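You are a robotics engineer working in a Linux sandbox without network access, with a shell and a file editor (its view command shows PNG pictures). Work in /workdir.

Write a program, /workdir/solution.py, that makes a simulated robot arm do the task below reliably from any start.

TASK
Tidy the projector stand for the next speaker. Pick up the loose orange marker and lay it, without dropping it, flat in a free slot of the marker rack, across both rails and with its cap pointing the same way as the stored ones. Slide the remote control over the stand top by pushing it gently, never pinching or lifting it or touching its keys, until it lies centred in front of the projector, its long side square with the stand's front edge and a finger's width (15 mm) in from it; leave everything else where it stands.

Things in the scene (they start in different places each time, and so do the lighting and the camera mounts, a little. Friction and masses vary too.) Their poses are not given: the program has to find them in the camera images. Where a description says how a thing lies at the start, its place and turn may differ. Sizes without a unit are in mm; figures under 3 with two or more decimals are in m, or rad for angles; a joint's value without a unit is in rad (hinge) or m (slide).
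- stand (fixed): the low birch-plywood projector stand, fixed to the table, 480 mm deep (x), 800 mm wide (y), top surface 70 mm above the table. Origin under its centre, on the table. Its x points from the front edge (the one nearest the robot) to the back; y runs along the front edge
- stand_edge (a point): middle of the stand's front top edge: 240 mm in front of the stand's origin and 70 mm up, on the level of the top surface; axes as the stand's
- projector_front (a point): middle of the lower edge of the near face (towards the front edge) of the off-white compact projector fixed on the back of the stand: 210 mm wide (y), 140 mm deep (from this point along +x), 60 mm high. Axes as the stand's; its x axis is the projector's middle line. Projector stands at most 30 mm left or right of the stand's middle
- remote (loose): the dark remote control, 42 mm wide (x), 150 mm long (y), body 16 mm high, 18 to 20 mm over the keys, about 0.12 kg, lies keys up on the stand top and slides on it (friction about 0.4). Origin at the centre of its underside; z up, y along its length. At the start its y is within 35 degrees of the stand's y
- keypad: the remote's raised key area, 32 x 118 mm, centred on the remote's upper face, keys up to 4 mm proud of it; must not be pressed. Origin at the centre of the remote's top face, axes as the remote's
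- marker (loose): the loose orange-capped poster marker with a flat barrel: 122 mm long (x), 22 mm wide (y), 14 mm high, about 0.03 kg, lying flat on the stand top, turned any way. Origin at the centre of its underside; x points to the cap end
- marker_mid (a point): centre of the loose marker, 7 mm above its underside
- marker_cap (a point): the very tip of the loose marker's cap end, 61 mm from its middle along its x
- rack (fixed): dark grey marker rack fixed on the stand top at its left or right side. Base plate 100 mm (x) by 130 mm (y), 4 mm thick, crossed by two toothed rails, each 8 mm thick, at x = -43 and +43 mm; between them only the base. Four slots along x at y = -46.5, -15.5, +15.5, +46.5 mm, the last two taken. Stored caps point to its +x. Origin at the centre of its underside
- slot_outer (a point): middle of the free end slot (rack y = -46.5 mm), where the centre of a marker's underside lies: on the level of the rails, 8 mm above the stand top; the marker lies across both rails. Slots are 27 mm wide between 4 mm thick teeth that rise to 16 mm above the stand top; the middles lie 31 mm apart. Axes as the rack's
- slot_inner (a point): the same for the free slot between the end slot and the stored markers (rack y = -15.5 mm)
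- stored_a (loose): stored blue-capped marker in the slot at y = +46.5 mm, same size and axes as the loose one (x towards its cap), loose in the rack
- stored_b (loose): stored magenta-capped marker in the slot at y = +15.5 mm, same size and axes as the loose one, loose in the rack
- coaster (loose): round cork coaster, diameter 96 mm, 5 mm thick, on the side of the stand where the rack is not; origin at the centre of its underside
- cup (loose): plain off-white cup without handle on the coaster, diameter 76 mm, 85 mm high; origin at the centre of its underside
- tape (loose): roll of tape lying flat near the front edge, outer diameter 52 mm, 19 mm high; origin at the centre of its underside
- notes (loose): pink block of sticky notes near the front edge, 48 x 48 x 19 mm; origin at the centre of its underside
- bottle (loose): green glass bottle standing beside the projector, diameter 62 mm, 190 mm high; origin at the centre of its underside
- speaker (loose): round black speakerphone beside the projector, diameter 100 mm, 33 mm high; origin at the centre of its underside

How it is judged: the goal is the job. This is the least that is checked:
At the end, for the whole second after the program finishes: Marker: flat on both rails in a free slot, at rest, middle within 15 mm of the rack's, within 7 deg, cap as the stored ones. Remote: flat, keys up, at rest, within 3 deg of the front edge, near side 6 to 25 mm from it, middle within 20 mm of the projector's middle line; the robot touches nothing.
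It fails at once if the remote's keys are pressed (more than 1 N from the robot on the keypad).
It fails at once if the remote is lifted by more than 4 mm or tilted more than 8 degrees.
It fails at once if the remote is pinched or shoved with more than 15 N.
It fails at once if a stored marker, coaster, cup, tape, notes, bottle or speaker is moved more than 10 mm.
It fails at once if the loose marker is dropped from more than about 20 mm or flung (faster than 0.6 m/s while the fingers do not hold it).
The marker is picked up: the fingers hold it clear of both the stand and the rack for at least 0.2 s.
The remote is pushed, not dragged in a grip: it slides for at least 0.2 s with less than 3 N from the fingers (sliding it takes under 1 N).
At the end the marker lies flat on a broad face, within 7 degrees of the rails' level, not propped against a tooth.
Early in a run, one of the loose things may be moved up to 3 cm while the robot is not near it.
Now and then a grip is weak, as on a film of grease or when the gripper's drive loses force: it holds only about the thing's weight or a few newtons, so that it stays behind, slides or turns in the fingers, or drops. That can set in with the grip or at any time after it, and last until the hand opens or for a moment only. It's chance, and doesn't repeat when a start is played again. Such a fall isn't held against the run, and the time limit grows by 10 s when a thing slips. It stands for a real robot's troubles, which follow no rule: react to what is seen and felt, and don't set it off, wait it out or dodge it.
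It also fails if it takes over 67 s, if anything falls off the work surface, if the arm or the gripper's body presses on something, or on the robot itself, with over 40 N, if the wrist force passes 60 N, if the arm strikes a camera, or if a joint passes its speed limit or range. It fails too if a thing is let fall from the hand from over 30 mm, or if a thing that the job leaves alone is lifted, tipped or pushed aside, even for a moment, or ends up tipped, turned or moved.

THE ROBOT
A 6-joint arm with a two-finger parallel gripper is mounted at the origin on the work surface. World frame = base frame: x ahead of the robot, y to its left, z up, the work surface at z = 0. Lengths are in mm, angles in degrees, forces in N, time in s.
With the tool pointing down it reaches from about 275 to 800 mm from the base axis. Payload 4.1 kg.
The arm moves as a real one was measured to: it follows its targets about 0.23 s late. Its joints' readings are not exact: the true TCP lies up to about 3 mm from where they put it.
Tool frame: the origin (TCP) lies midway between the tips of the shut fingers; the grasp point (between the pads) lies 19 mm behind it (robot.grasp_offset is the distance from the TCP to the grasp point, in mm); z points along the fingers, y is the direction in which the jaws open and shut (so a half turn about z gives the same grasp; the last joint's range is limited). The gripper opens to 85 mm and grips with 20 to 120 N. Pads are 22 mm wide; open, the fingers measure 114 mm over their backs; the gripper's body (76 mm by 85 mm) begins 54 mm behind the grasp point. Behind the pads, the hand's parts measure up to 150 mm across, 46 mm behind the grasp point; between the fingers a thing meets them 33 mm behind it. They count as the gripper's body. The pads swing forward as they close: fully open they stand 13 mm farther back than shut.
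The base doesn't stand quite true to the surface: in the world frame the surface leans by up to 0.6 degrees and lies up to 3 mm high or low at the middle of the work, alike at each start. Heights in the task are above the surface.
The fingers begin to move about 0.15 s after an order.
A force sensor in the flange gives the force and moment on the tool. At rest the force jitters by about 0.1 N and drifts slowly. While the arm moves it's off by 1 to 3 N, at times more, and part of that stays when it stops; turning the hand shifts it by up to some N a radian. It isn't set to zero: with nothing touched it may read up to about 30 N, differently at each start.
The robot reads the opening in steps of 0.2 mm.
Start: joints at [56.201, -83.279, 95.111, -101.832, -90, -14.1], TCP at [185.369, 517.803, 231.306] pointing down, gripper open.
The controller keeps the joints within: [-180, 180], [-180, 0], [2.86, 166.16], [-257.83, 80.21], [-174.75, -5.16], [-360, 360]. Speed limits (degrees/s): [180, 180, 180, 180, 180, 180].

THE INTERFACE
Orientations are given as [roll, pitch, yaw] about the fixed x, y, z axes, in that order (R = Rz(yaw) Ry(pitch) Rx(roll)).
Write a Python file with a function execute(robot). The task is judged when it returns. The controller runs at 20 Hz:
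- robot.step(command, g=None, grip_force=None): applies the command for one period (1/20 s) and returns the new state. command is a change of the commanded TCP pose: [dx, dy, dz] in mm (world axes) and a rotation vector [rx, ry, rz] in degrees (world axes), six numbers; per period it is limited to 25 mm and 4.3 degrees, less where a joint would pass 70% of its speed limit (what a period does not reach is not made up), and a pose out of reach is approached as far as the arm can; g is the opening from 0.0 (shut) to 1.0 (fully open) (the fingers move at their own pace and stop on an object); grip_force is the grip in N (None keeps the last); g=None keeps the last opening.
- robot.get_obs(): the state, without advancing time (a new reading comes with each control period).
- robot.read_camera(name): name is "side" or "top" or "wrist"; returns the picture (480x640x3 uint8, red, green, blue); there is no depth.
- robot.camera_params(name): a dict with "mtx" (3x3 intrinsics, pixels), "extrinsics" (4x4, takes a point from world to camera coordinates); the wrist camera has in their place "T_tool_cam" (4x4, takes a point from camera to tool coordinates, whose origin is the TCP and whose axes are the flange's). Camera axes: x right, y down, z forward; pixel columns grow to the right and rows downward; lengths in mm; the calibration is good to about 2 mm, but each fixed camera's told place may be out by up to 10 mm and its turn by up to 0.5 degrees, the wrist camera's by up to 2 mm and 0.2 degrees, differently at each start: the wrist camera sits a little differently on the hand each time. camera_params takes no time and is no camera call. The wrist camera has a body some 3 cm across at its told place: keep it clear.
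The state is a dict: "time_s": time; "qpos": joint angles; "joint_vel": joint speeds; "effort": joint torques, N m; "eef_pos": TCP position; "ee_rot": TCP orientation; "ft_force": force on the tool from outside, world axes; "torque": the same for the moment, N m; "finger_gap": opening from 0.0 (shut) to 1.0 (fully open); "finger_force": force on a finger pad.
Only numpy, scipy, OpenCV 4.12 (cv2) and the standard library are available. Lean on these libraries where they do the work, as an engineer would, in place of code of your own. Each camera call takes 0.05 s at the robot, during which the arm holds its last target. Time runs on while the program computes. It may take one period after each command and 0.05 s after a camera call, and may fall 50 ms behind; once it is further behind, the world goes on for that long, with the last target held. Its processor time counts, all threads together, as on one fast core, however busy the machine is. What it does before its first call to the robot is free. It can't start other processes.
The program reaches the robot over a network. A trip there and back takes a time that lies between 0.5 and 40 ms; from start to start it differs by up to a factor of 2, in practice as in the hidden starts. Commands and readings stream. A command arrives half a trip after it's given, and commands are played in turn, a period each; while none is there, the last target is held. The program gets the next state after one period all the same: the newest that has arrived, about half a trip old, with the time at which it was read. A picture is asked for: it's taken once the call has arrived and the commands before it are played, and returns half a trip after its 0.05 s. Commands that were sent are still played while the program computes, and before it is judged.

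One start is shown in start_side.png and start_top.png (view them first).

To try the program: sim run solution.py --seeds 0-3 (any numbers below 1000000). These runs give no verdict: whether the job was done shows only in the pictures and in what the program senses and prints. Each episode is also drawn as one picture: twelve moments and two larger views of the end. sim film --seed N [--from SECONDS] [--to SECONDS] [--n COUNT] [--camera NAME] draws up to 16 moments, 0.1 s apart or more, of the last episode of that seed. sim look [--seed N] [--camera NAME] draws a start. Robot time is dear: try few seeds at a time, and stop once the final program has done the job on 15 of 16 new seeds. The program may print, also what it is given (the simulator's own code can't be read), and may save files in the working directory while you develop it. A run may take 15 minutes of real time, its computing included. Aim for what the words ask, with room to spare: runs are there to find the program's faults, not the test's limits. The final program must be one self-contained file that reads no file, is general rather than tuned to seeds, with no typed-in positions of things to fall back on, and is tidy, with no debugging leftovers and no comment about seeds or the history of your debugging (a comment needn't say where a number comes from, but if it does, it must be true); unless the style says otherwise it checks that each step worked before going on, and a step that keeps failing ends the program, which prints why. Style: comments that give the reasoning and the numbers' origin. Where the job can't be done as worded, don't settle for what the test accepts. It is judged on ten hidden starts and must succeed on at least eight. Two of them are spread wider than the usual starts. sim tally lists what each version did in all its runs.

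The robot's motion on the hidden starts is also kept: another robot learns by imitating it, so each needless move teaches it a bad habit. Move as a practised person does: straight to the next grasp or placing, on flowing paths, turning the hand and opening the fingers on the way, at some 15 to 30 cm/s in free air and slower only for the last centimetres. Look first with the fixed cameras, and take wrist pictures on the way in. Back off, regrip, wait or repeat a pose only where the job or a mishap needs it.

View /workdir/start_side.png

View /workdir/start_top.png

```bash
cd /workdir; ls -la; sim --help; nproc; python3 -c "import numpy,scipy,cv2;print(numpy.__version__,scipy.__version__,cv2.__version__)"
```

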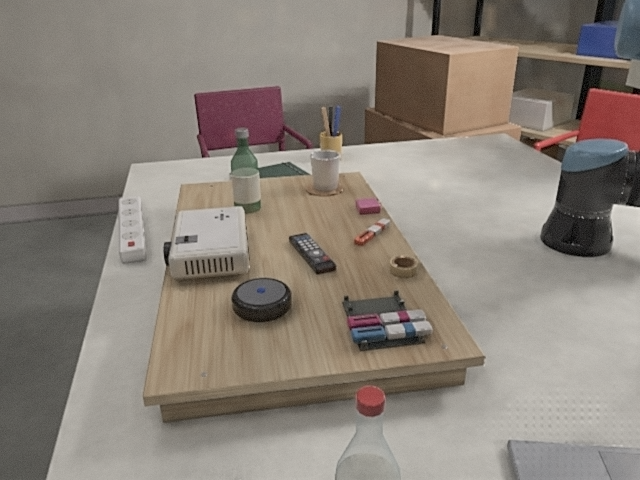

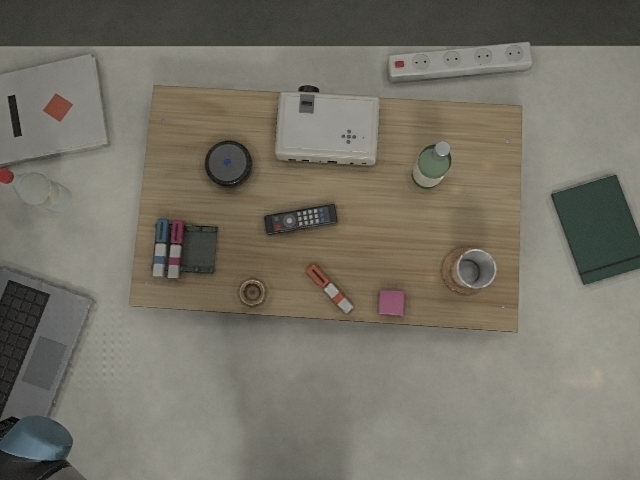

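```text
total 788
drwxr-xr-x  3 agent agent   4096 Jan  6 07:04 .
drwxr-xr-x 23 root  root    4096 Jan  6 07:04 ..
drwxr-xr-x  2 agent agent   4096 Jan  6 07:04 pics
-rw-r--r--  1 agent agent 425670 Jan  1  1970 start_side.png
-rw-r--r--  1 agent agent 365924 Jan  1  1970 start_top.png
usage: sim [-h] {run,look,film,tally} ...

positional arguments:
  {run,look,film,tally}

options:
  -h, --help            show this help message and exit
4
2.3.5 1.16.1 4.12.0
```

```bash
cd /workdir; sim run --help; sim look --help; sim film --help; sim tally; for s in 0 1 2 3 4 5; do sim look --seed $s --camera top; done; sim look --seed 0 --camera wrist; ls pics
```

```text
usage: sim run [-h] [--seeds SEEDS] [--film] program

positional arguments:
  program

options:
  -h, --help     show this help message and exit
  --seeds SEEDS
  --film
usage: sim look [-h] [--seed SEED] [--camera CAMERA]

options:
  -h, --help       show this help message and exit
  --seed SEED
  --camera CAMERA
usage: sim film [-h] [--seed SEED] [--from START] [--to STOP] [--n N]
                [--camera CAMERA]

options:
  -h, --help       show this help message and exit
  --seed SEED
  --from START
  --to STOP
  --n N
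  --camera CAMERA
no runs yet
picture: /workdir/pics/look_1.png
picture: /workdir/pics/look_2.png
picture: /workdir/pics/look_3.png
picture: /workdir/pics/look_4.png
picture: /workdir/pics/look_5.png
picture: /workdir/pics/look_6.png
picture: /workdir/pics/look_7.png
look_1.png
look_2.png
look_3.png
look_4.png
look_5.png
look_6.png
look_7.png
```

```bash
cd /workdir; python3 -c "
import cv2,numpy as np
im=[cv2.imread(f'pics/look_{i}.png') for i in range(1,8)]
print([i.shape for i in im])
cv2.imwrite('m.png',np.vstack([np.hstack(im[0:3]),np.hstack(im[3:6])]))"
```

View /workdir/m.png

View /workdir/pics/look_7.png

```text
[(480, 640, 3), (480, 640, 3), (480, 640, 3), (480, 640, 3), (480, 640, 3), (480, 640, 3), (480, 640, 3)]
```

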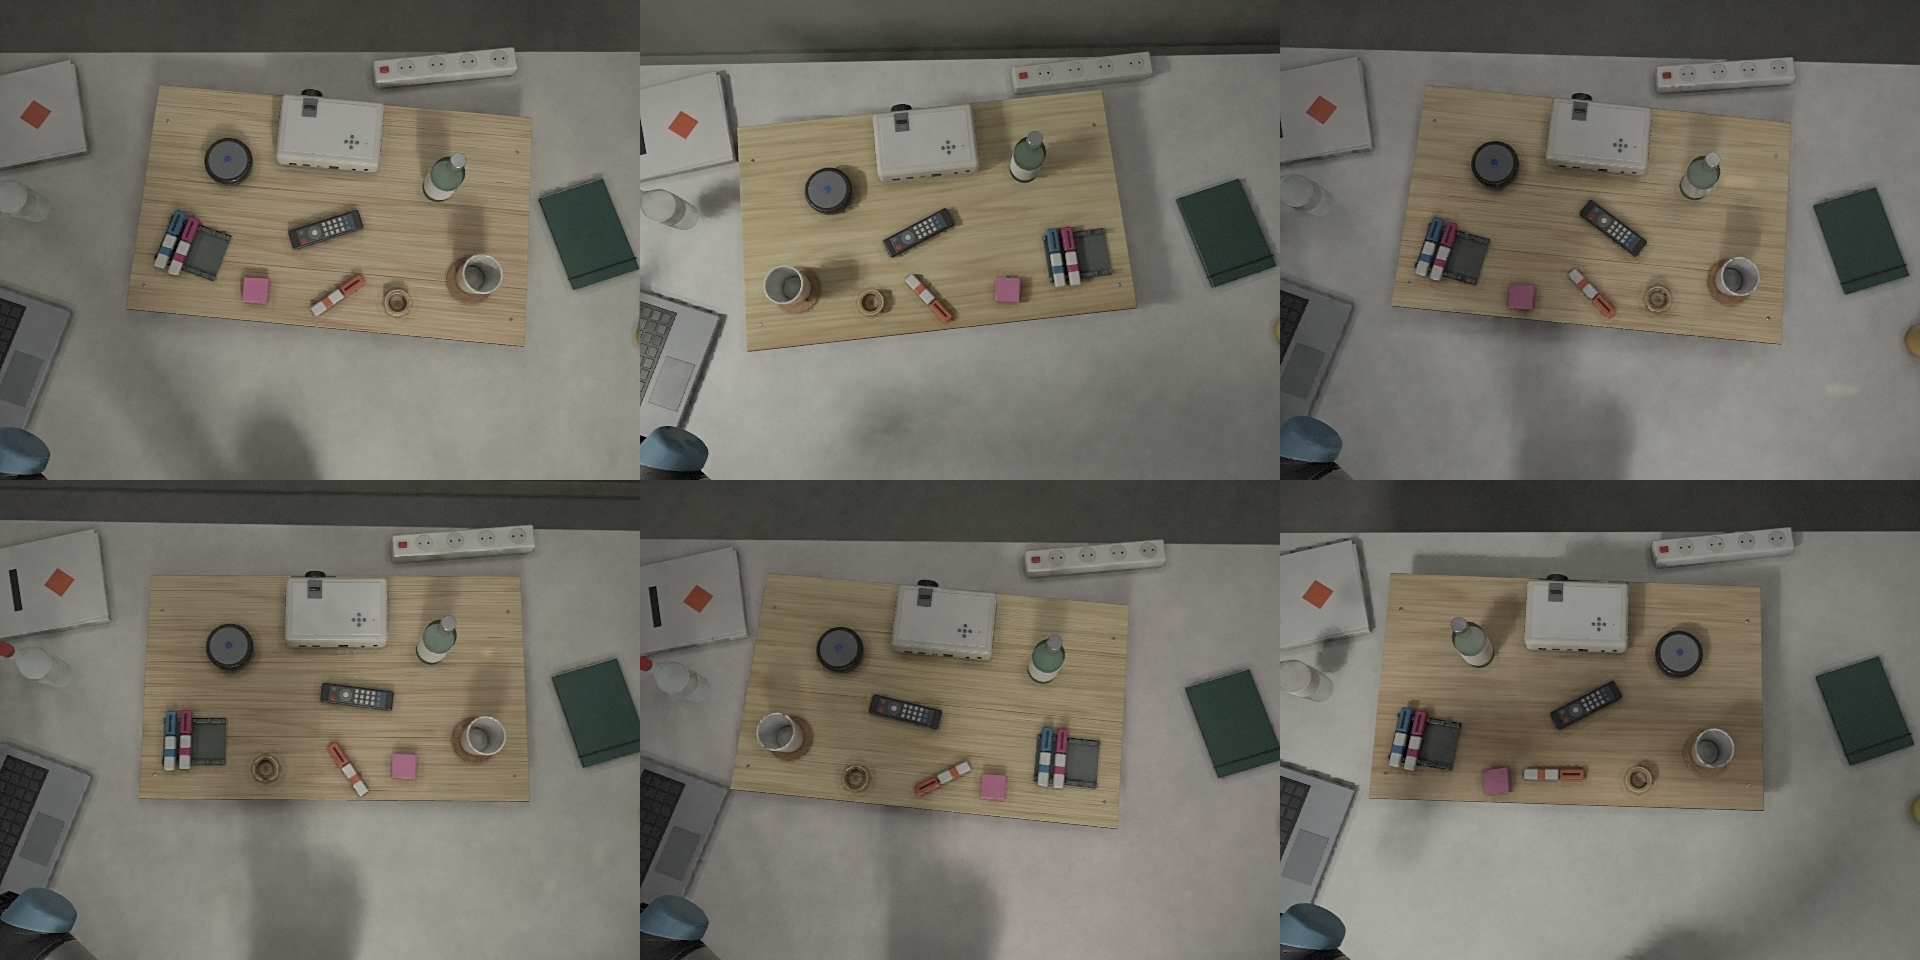

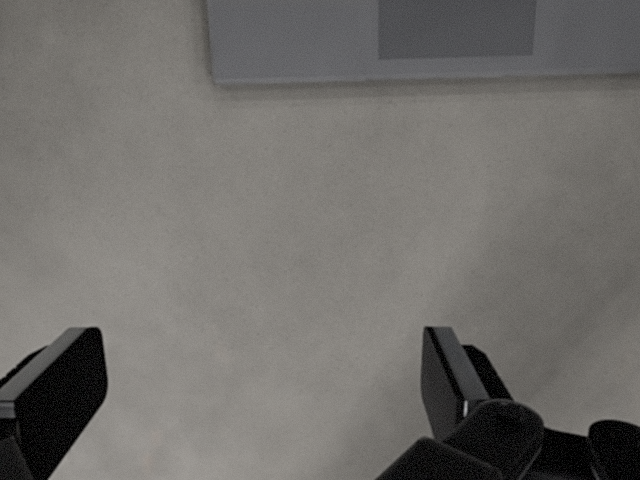

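```bash
cd /workdir; mkdir -p d; cat > probe.py <<'E'
import numpy as np, cv2, pickle, time, os
from scipy.spatial.transform import Rotation as Rot
def execute(robot):
    np.set_printoptions(precision=3,suppress=True)
    o=robot.get_obs(); print(o, robot.grasp_offset, dir(robot))
    P={n:robot.camera_params(n) for n in ('top','side','wrist')}
    print(P)
    D={'P':P,'top':robot.read_camera('top'),'side':robot.read_camera('side'),'w':[],'log':[]}
    p=np.array(o['eef_pos'],float); R=Rot.from_euler('xyz',o['ee_rot'],degrees=True)
    def go(pt,yaw,T,g=None):
        nonlocal p,R
        Rt=Rot.from_euler('xyz',[180,0,yaw],degrees=True)
        rv=(Rt*R.inv()).as_rotvec(degrees=True); d=np.array(pt)-p; n=int(T*20); s0=0
        for i in range(1,n+11):
            u=min(1,i/n); s=u*u*(3-2*u)
            o=robot.step(list(d*(s-s0))+list(rv*(s-s0)),g=g); s0=s
            D['log'].append((p+d*s,o))
        p=np.array(pt,float);R=Rt
        D['w'].append((robot.read_camera('wrist'),robot.get_obs(),robot.read_camera('top'),robot.read_camera('side')))
        print(robot.get_obs())
    y0=o['ee_rot'][2]
    go([400,250,260],y0-30,2)
    go([400,0,260],y0-70,2,0.55)
    go([400,0,170],y0-70,1,0.55)
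    go([520,0,170],y0-70,1,0.0)
    pickle.dump(D,open('d/probe_%d.pkl'%len(os.listdir('d')),'wb'))
E
sim run probe.py --seeds 0
```

```text
seed 0: ran (10.14 s)
  peaks (forces smoothed over 0.04 s; joint_speed as a share of its limit): {'wrist_N': 0.57, 'joint_speed': 0.17}
  printed:
    {'time_s': 0.0, 'qpos': array([  56.201,  -83.279,   95.112, -101.832,  -90.   ,  -14.102]), 'joint_vel': array([ 0.047, -0.026, -0.089, -0.063, -0.094, -0.001]), 'effort': array([  0.231, -27.654, -22.666,  -2.584,   0.003,   0.026]), 'eef_pos': array([185.369, 517.794, 231.296]), 'ee_rot': array([-180.   ,    0.001,   70.303]), 'ft_force': array([  8.194,  15.911, -26.661]), 'torque': array([ 0.394, -0.492, -0.172]), 'finger_force': 0.0, 'finger_gap': 1.000983606557377} 18.700000000000003 ['Unreachable', '__class__', '__delattr__', '__dict__', '__dir__', '__doc__', '__eq__', '__format__', '__ge__', '__getattribute__', '__getstate__', '__gt__', '__hash__', '__init__', '__init_subclass__', '__le__', '__lt__', '__module__', '__ne__', '__new__', '__reduce__', '__reduce_ex__', '__repr__', '__setattr__', '__sizeof__', '__str__', '__subclasshook__', '__weakref__', 'camera_params', 'get_obs', 'grasp_offset', 'read_camera', 'step']
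    {'top': {'mtx': array([[562.049,   0.   , 323.701],
           [  0.   , 562.049, 241.448],
           [  0.   ,   0.   ,   1.   ]]), 'extrinsics': array([[  -0.01 ,   -1.   ,    0.009,  -20.148],
           [  -0.986,    0.009,   -0.168,  603.044],
           [   0.168,   -0.01 ,   -0.986, 1117.827],
           [   0.   ,    0.   ,    0.   ,    1.   ]])}, 'side': {'mtx': array([[549.435,   0.   , 314.217],
           [  0.   , 549.435, 233.074],
           [  0.   ,   0.   ,   1.   ]]), 'extrinsics': array([[  -0.982,    0.189,    0.015,  591.6  ],
           [   0.068,    0.425,   -0.903,   34.034],
           [  -0.177,   -0.885,   -0.43 , 1260.8  ],
           [   0.   ,    0.   ,    0.   ,    1.   ]])}, 'wrist': {'mtx': array([[527.168,   0.   , 327.943],
           [  0.   , 527.168, 238.77 ],
           [  0.   ,   0.   ,   1.   ]]), 'T_tool_cam': array([[   0.   ,   -0.963,   -0.268,   67.284],
           [   1.   ,    0.   ,   -0.   ,   18.7  ],
           [   0.   ,   -0.268,    0.963, -143.354],
           [   0.   ,    0.   ,    0.   ,    1.   ]])}}
    {'time_s': 2.7917, 'qpos': array([ 15.508, -94.877, 102.657, -97.781, -90.   , -24.798]), 'joint_vel': array([-0.156,  0.03 ,  0.005,  0.088,  0.089, -0.098]), 'effort': array([  0.125, -19.133, -22.816,  -2.546,  -0.051,  -0.049]), 'eef_pos': array([399.971, 250.045, 260.   ]), 'ee_rot': array([-180.   ,   -0.001,   40.306]), 'ft_force': array([ 12.148,  14.521, -26.948]), 'torque': array([ 0.245, -0.521, -0.169]), 'finger_force': 0.0, 'finger_gap': 1.000983606557377}
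    {'time_s': 5.475, 'qpos': array([ -19.568, -105.441,  111.186,  -95.748,  -90.   ,  -19.874]), 'joint_vel': array([-0.123,  0.041,  0.109, -0.08 ,  0.052,  0.007]), 'effort': array([  0.224, -11.287, -22.969,  -2.5  ,   0.016,  -0.104]), 'eef_pos': array([400.006,   0.031, 260.025]), 'ee_rot': array([179.999,  -0.003,   0.307]), 'ft_force': array([ 14.875,   9.126, -26.646]), 'torque': array([ 0.051, -0.438, -0.123]), 'finger_force': 0.0, 'finger_gap': 0.5498360655737705}
    {'time_s': 7.1583, 'qpos': array([ -19.571, -102.4  ,  122.488, -110.089,  -89.999,  -19.874]), 'joint_vel': array([-0.043, -0.001, -0.007, -0.059, -0.014,  0.015]), 'effort': array([  0.26 , -12.488, -21.787,  -2.506,  -0.05 ,   0.074]), 'eef_pos': array([400.008,   0.013, 170.049]), 'ee_rot': array([-179.999,   -0.001,    0.303]), 'ft_force': array([ 14.922,   9.301, -26.334]), 'torque': array([ 0.056, -0.444, -0.114]), 'finger_force': 0.0, 'finger_gap': 0.5498360655737705}
    {'time_s': 8.8417, 'qpos': array([ -14.935,  -84.956,  106.343, -111.388,  -90.001,  -15.237]), 'joint_vel': array([ 0.022,  0.155, -0.107,  0.04 , -0.034,  0.013]), 'effort': array([  0.227, -26.047, -21.559,  -2.433,  -0.032,  -0.071]), 'eef_pos': array([519.938,  -0.004, 170.002]), 'ee_rot': array([179.999,   0.   ,   0.303]), 'ft_force': array([ 14.833,   8.963, -26.671]), 'torque': array([ 0.046, -0.443, -0.114]), 'finger_force': 0.0, 'finger_gap': 0.0}
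seed 0 drawn, picture: /workdir/pics/film_1_0.png
1 run
```

```bash
cd /workdir; python3 -c "
import cv2,numpy as np,pickle
np.set_printoptions(precision=2,suppress=True)
D=pickle.load(open('d/probe_0.pkl','rb'))
w=[x[0][...,::-1] for x in D['w']]
cv2.imwrite('m.png',np.vstack([np.hstack(w[0:2]+[D['w'][1][2][...,::-1]]),np.hstack(w[2:4]+[D['w'][3][3][...,::-1]])]))
cv2.imwrite('m2.png',cv2.resize(D['top'][70:360,110:550,::-1],None,fx=4,fy=4,interpolation=cv2.INTER_CUBIC))
for p,o in D['log'][50:130:2]: print(round(o['time_s'],3),p,o['eef_pos'],o['ft_force'],round(o['finger_gap'],2))
"
```

View /workdir/m.png

View /workdir/m2.png

```text
2.842 [400.   249.54 260.  ] [399.98 250.03 260.01] [ 12.3   14.21 -26.97] 1.0
2.942 [400.   245.99 260.  ] [399.99 249.87 260.  ] [ 12.6   14.62 -26.88] 1.0
3.042 [400.   239.26 260.  ] [400.01 248.56 260.01] [ 12.06  14.72 -26.45] 0.87
3.142 [400.   229.71 260.  ] [400.01 245.09 260.  ] [ 12.25  14.41 -26.7 ] 0.7
3.242 [400.   217.73 260.  ] [400.   238.96 259.95] [ 12.64  14.18 -26.52] 0.55
3.342 [400.   203.68 260.  ] [400.12 230.19 260.04] [ 12.65  13.38 -27.22] 0.55
3.442 [400.   187.95 260.  ] [400.2  219.01 260.05] [ 12.52  14.09 -25.85] 0.55
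3.542 [400.  170.9 260. ] [400.3  205.71 260.07] [ 13.6   13.39 -28.5 ] 0.55
3.642 [400.   152.91 260.  ] [400.42 190.64 260.1 ] [ 12.07  13.29 -28.48] 0.55
3.742 [400.   134.37 260.  ] [400.5  174.18 260.11] [ 13.01  12.39 -26.89] 0.55
3.842 [400.   115.63 260.  ] [400.59 156.71 260.13] [ 14.51  13.08 -26.27] 0.55
3.942 [400.    97.09 260.  ] [400.66 138.59 260.13] [ 13.35  13.22 -28.31] 0.55
4.042 [400.   79.1 260. ] [400.69 120.18 260.09] [ 14.06  11.77 -25.76] 0.55
4.142 [400.    62.05 260.  ] [400.7  101.89 260.09] [ 14.27   9.48 -27.53] 0.55
4.242 [400.    46.32 260.  ] [400.68  84.08 260.08] [ 14.81  10.31 -25.76] 0.55
4.342 [400.    32.27 260.  ] [400.64  67.1  260.08] [ 14.02   9.99 -27.61] 0.55
4.442 [400.    20.29 260.  ] [400.57  51.35 260.04] [ 14.85   9.86 -26.82] 0.55
4.542 [400.    10.74 260.  ] [400.48  37.17 260.04] [ 15.59  11.02 -27.44] 0.55
4.642 [400.     4.01 260.  ] [400.39  24.95 260.01] [ 16.05   9.53 -26.96] 0.55
4.742 [400.     0.46 260.  ] [400.29  15.05 260.02] [ 15.12   8.47 -26.4 ] 0.55
4.842 [400.   0. 260.] [400.17   7.88 260.01] [ 14.95   8.92 -26.63] 0.55
4.942 [400.   0. 260.] [400.1    3.63 260.  ] [ 15.51   9.24 -26.31] 0.55
5.042 [400.   0. 260.] [400.05   1.57 260.01] [ 14.82   8.6  -26.85] 0.55
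5.142 [400.   0. 260.] [400.02   0.66 260.01] [ 14.57   8.94 -27.36] 0.55
5.242 [400.   0. 260.] [400.01   0.27 260.01] [ 14.89   8.92 -26.53] 0.55
5.525 [400.     0.   259.35] [400.01   0.03 260.02] [ 14.94   8.88 -26.72] 0.55
5.625 [400.     0.   254.53] [400.02   0.02 259.8 ] [ 14.79   9.42 -26.41] 0.55
5.725 [400.     0.   245.94] [400.07  -0.02 258.1 ] [ 15.61   8.53 -25.69] 0.55
5.825 [400.     0.   234.64] [400.12  -0.03 253.54] [ 15.27   8.45 -25.93] 0.55
5.925 [400.     0.   221.73] [400.18  -0.06 245.96] [ 15.79   8.97 -24.9 ] 0.55
6.025 [400.     0.   208.27] [400.26  -0.08 235.82] [ 15.07   9.46 -25.31] 0.55
6.125 [400.     0.   195.36] [400.32  -0.1  223.99] [ 14.83   9.31 -26.17] 0.55
6.225 [400.     0.   184.06] [400.35  -0.12 211.4 ] [ 14.07   7.73 -26.27] 0.55
6.325 [400.     0.   175.47] [400.33  -0.12 199.12] [ 14.11   8.16 -25.35] 0.55
6.425 [400.     0.   170.65] [400.26  -0.08 188.18] [ 14.05   8.85 -27.62] 0.55
6.525 [400.   0. 170.] [400.13  -0.04 179.66] [ 14.39   8.09 -27.2 ] 0.55
6.625 [400.   0. 170.] [400.03  -0.01 174.47] [ 14.52   9.02 -26.59] 0.55
6.725 [400.   0. 170.] [400.     0.   171.95] [ 15.53   8.96 -26.4 ] 0.55
6.825 [400.   0. 170.] [399.99   0.01 170.81] [ 15.22   9.05 -26.51] 0.55
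6.925 [400.   0. 170.] [399.99   0.01 170.34] [ 14.73   9.43 -26.55] 0.55
```

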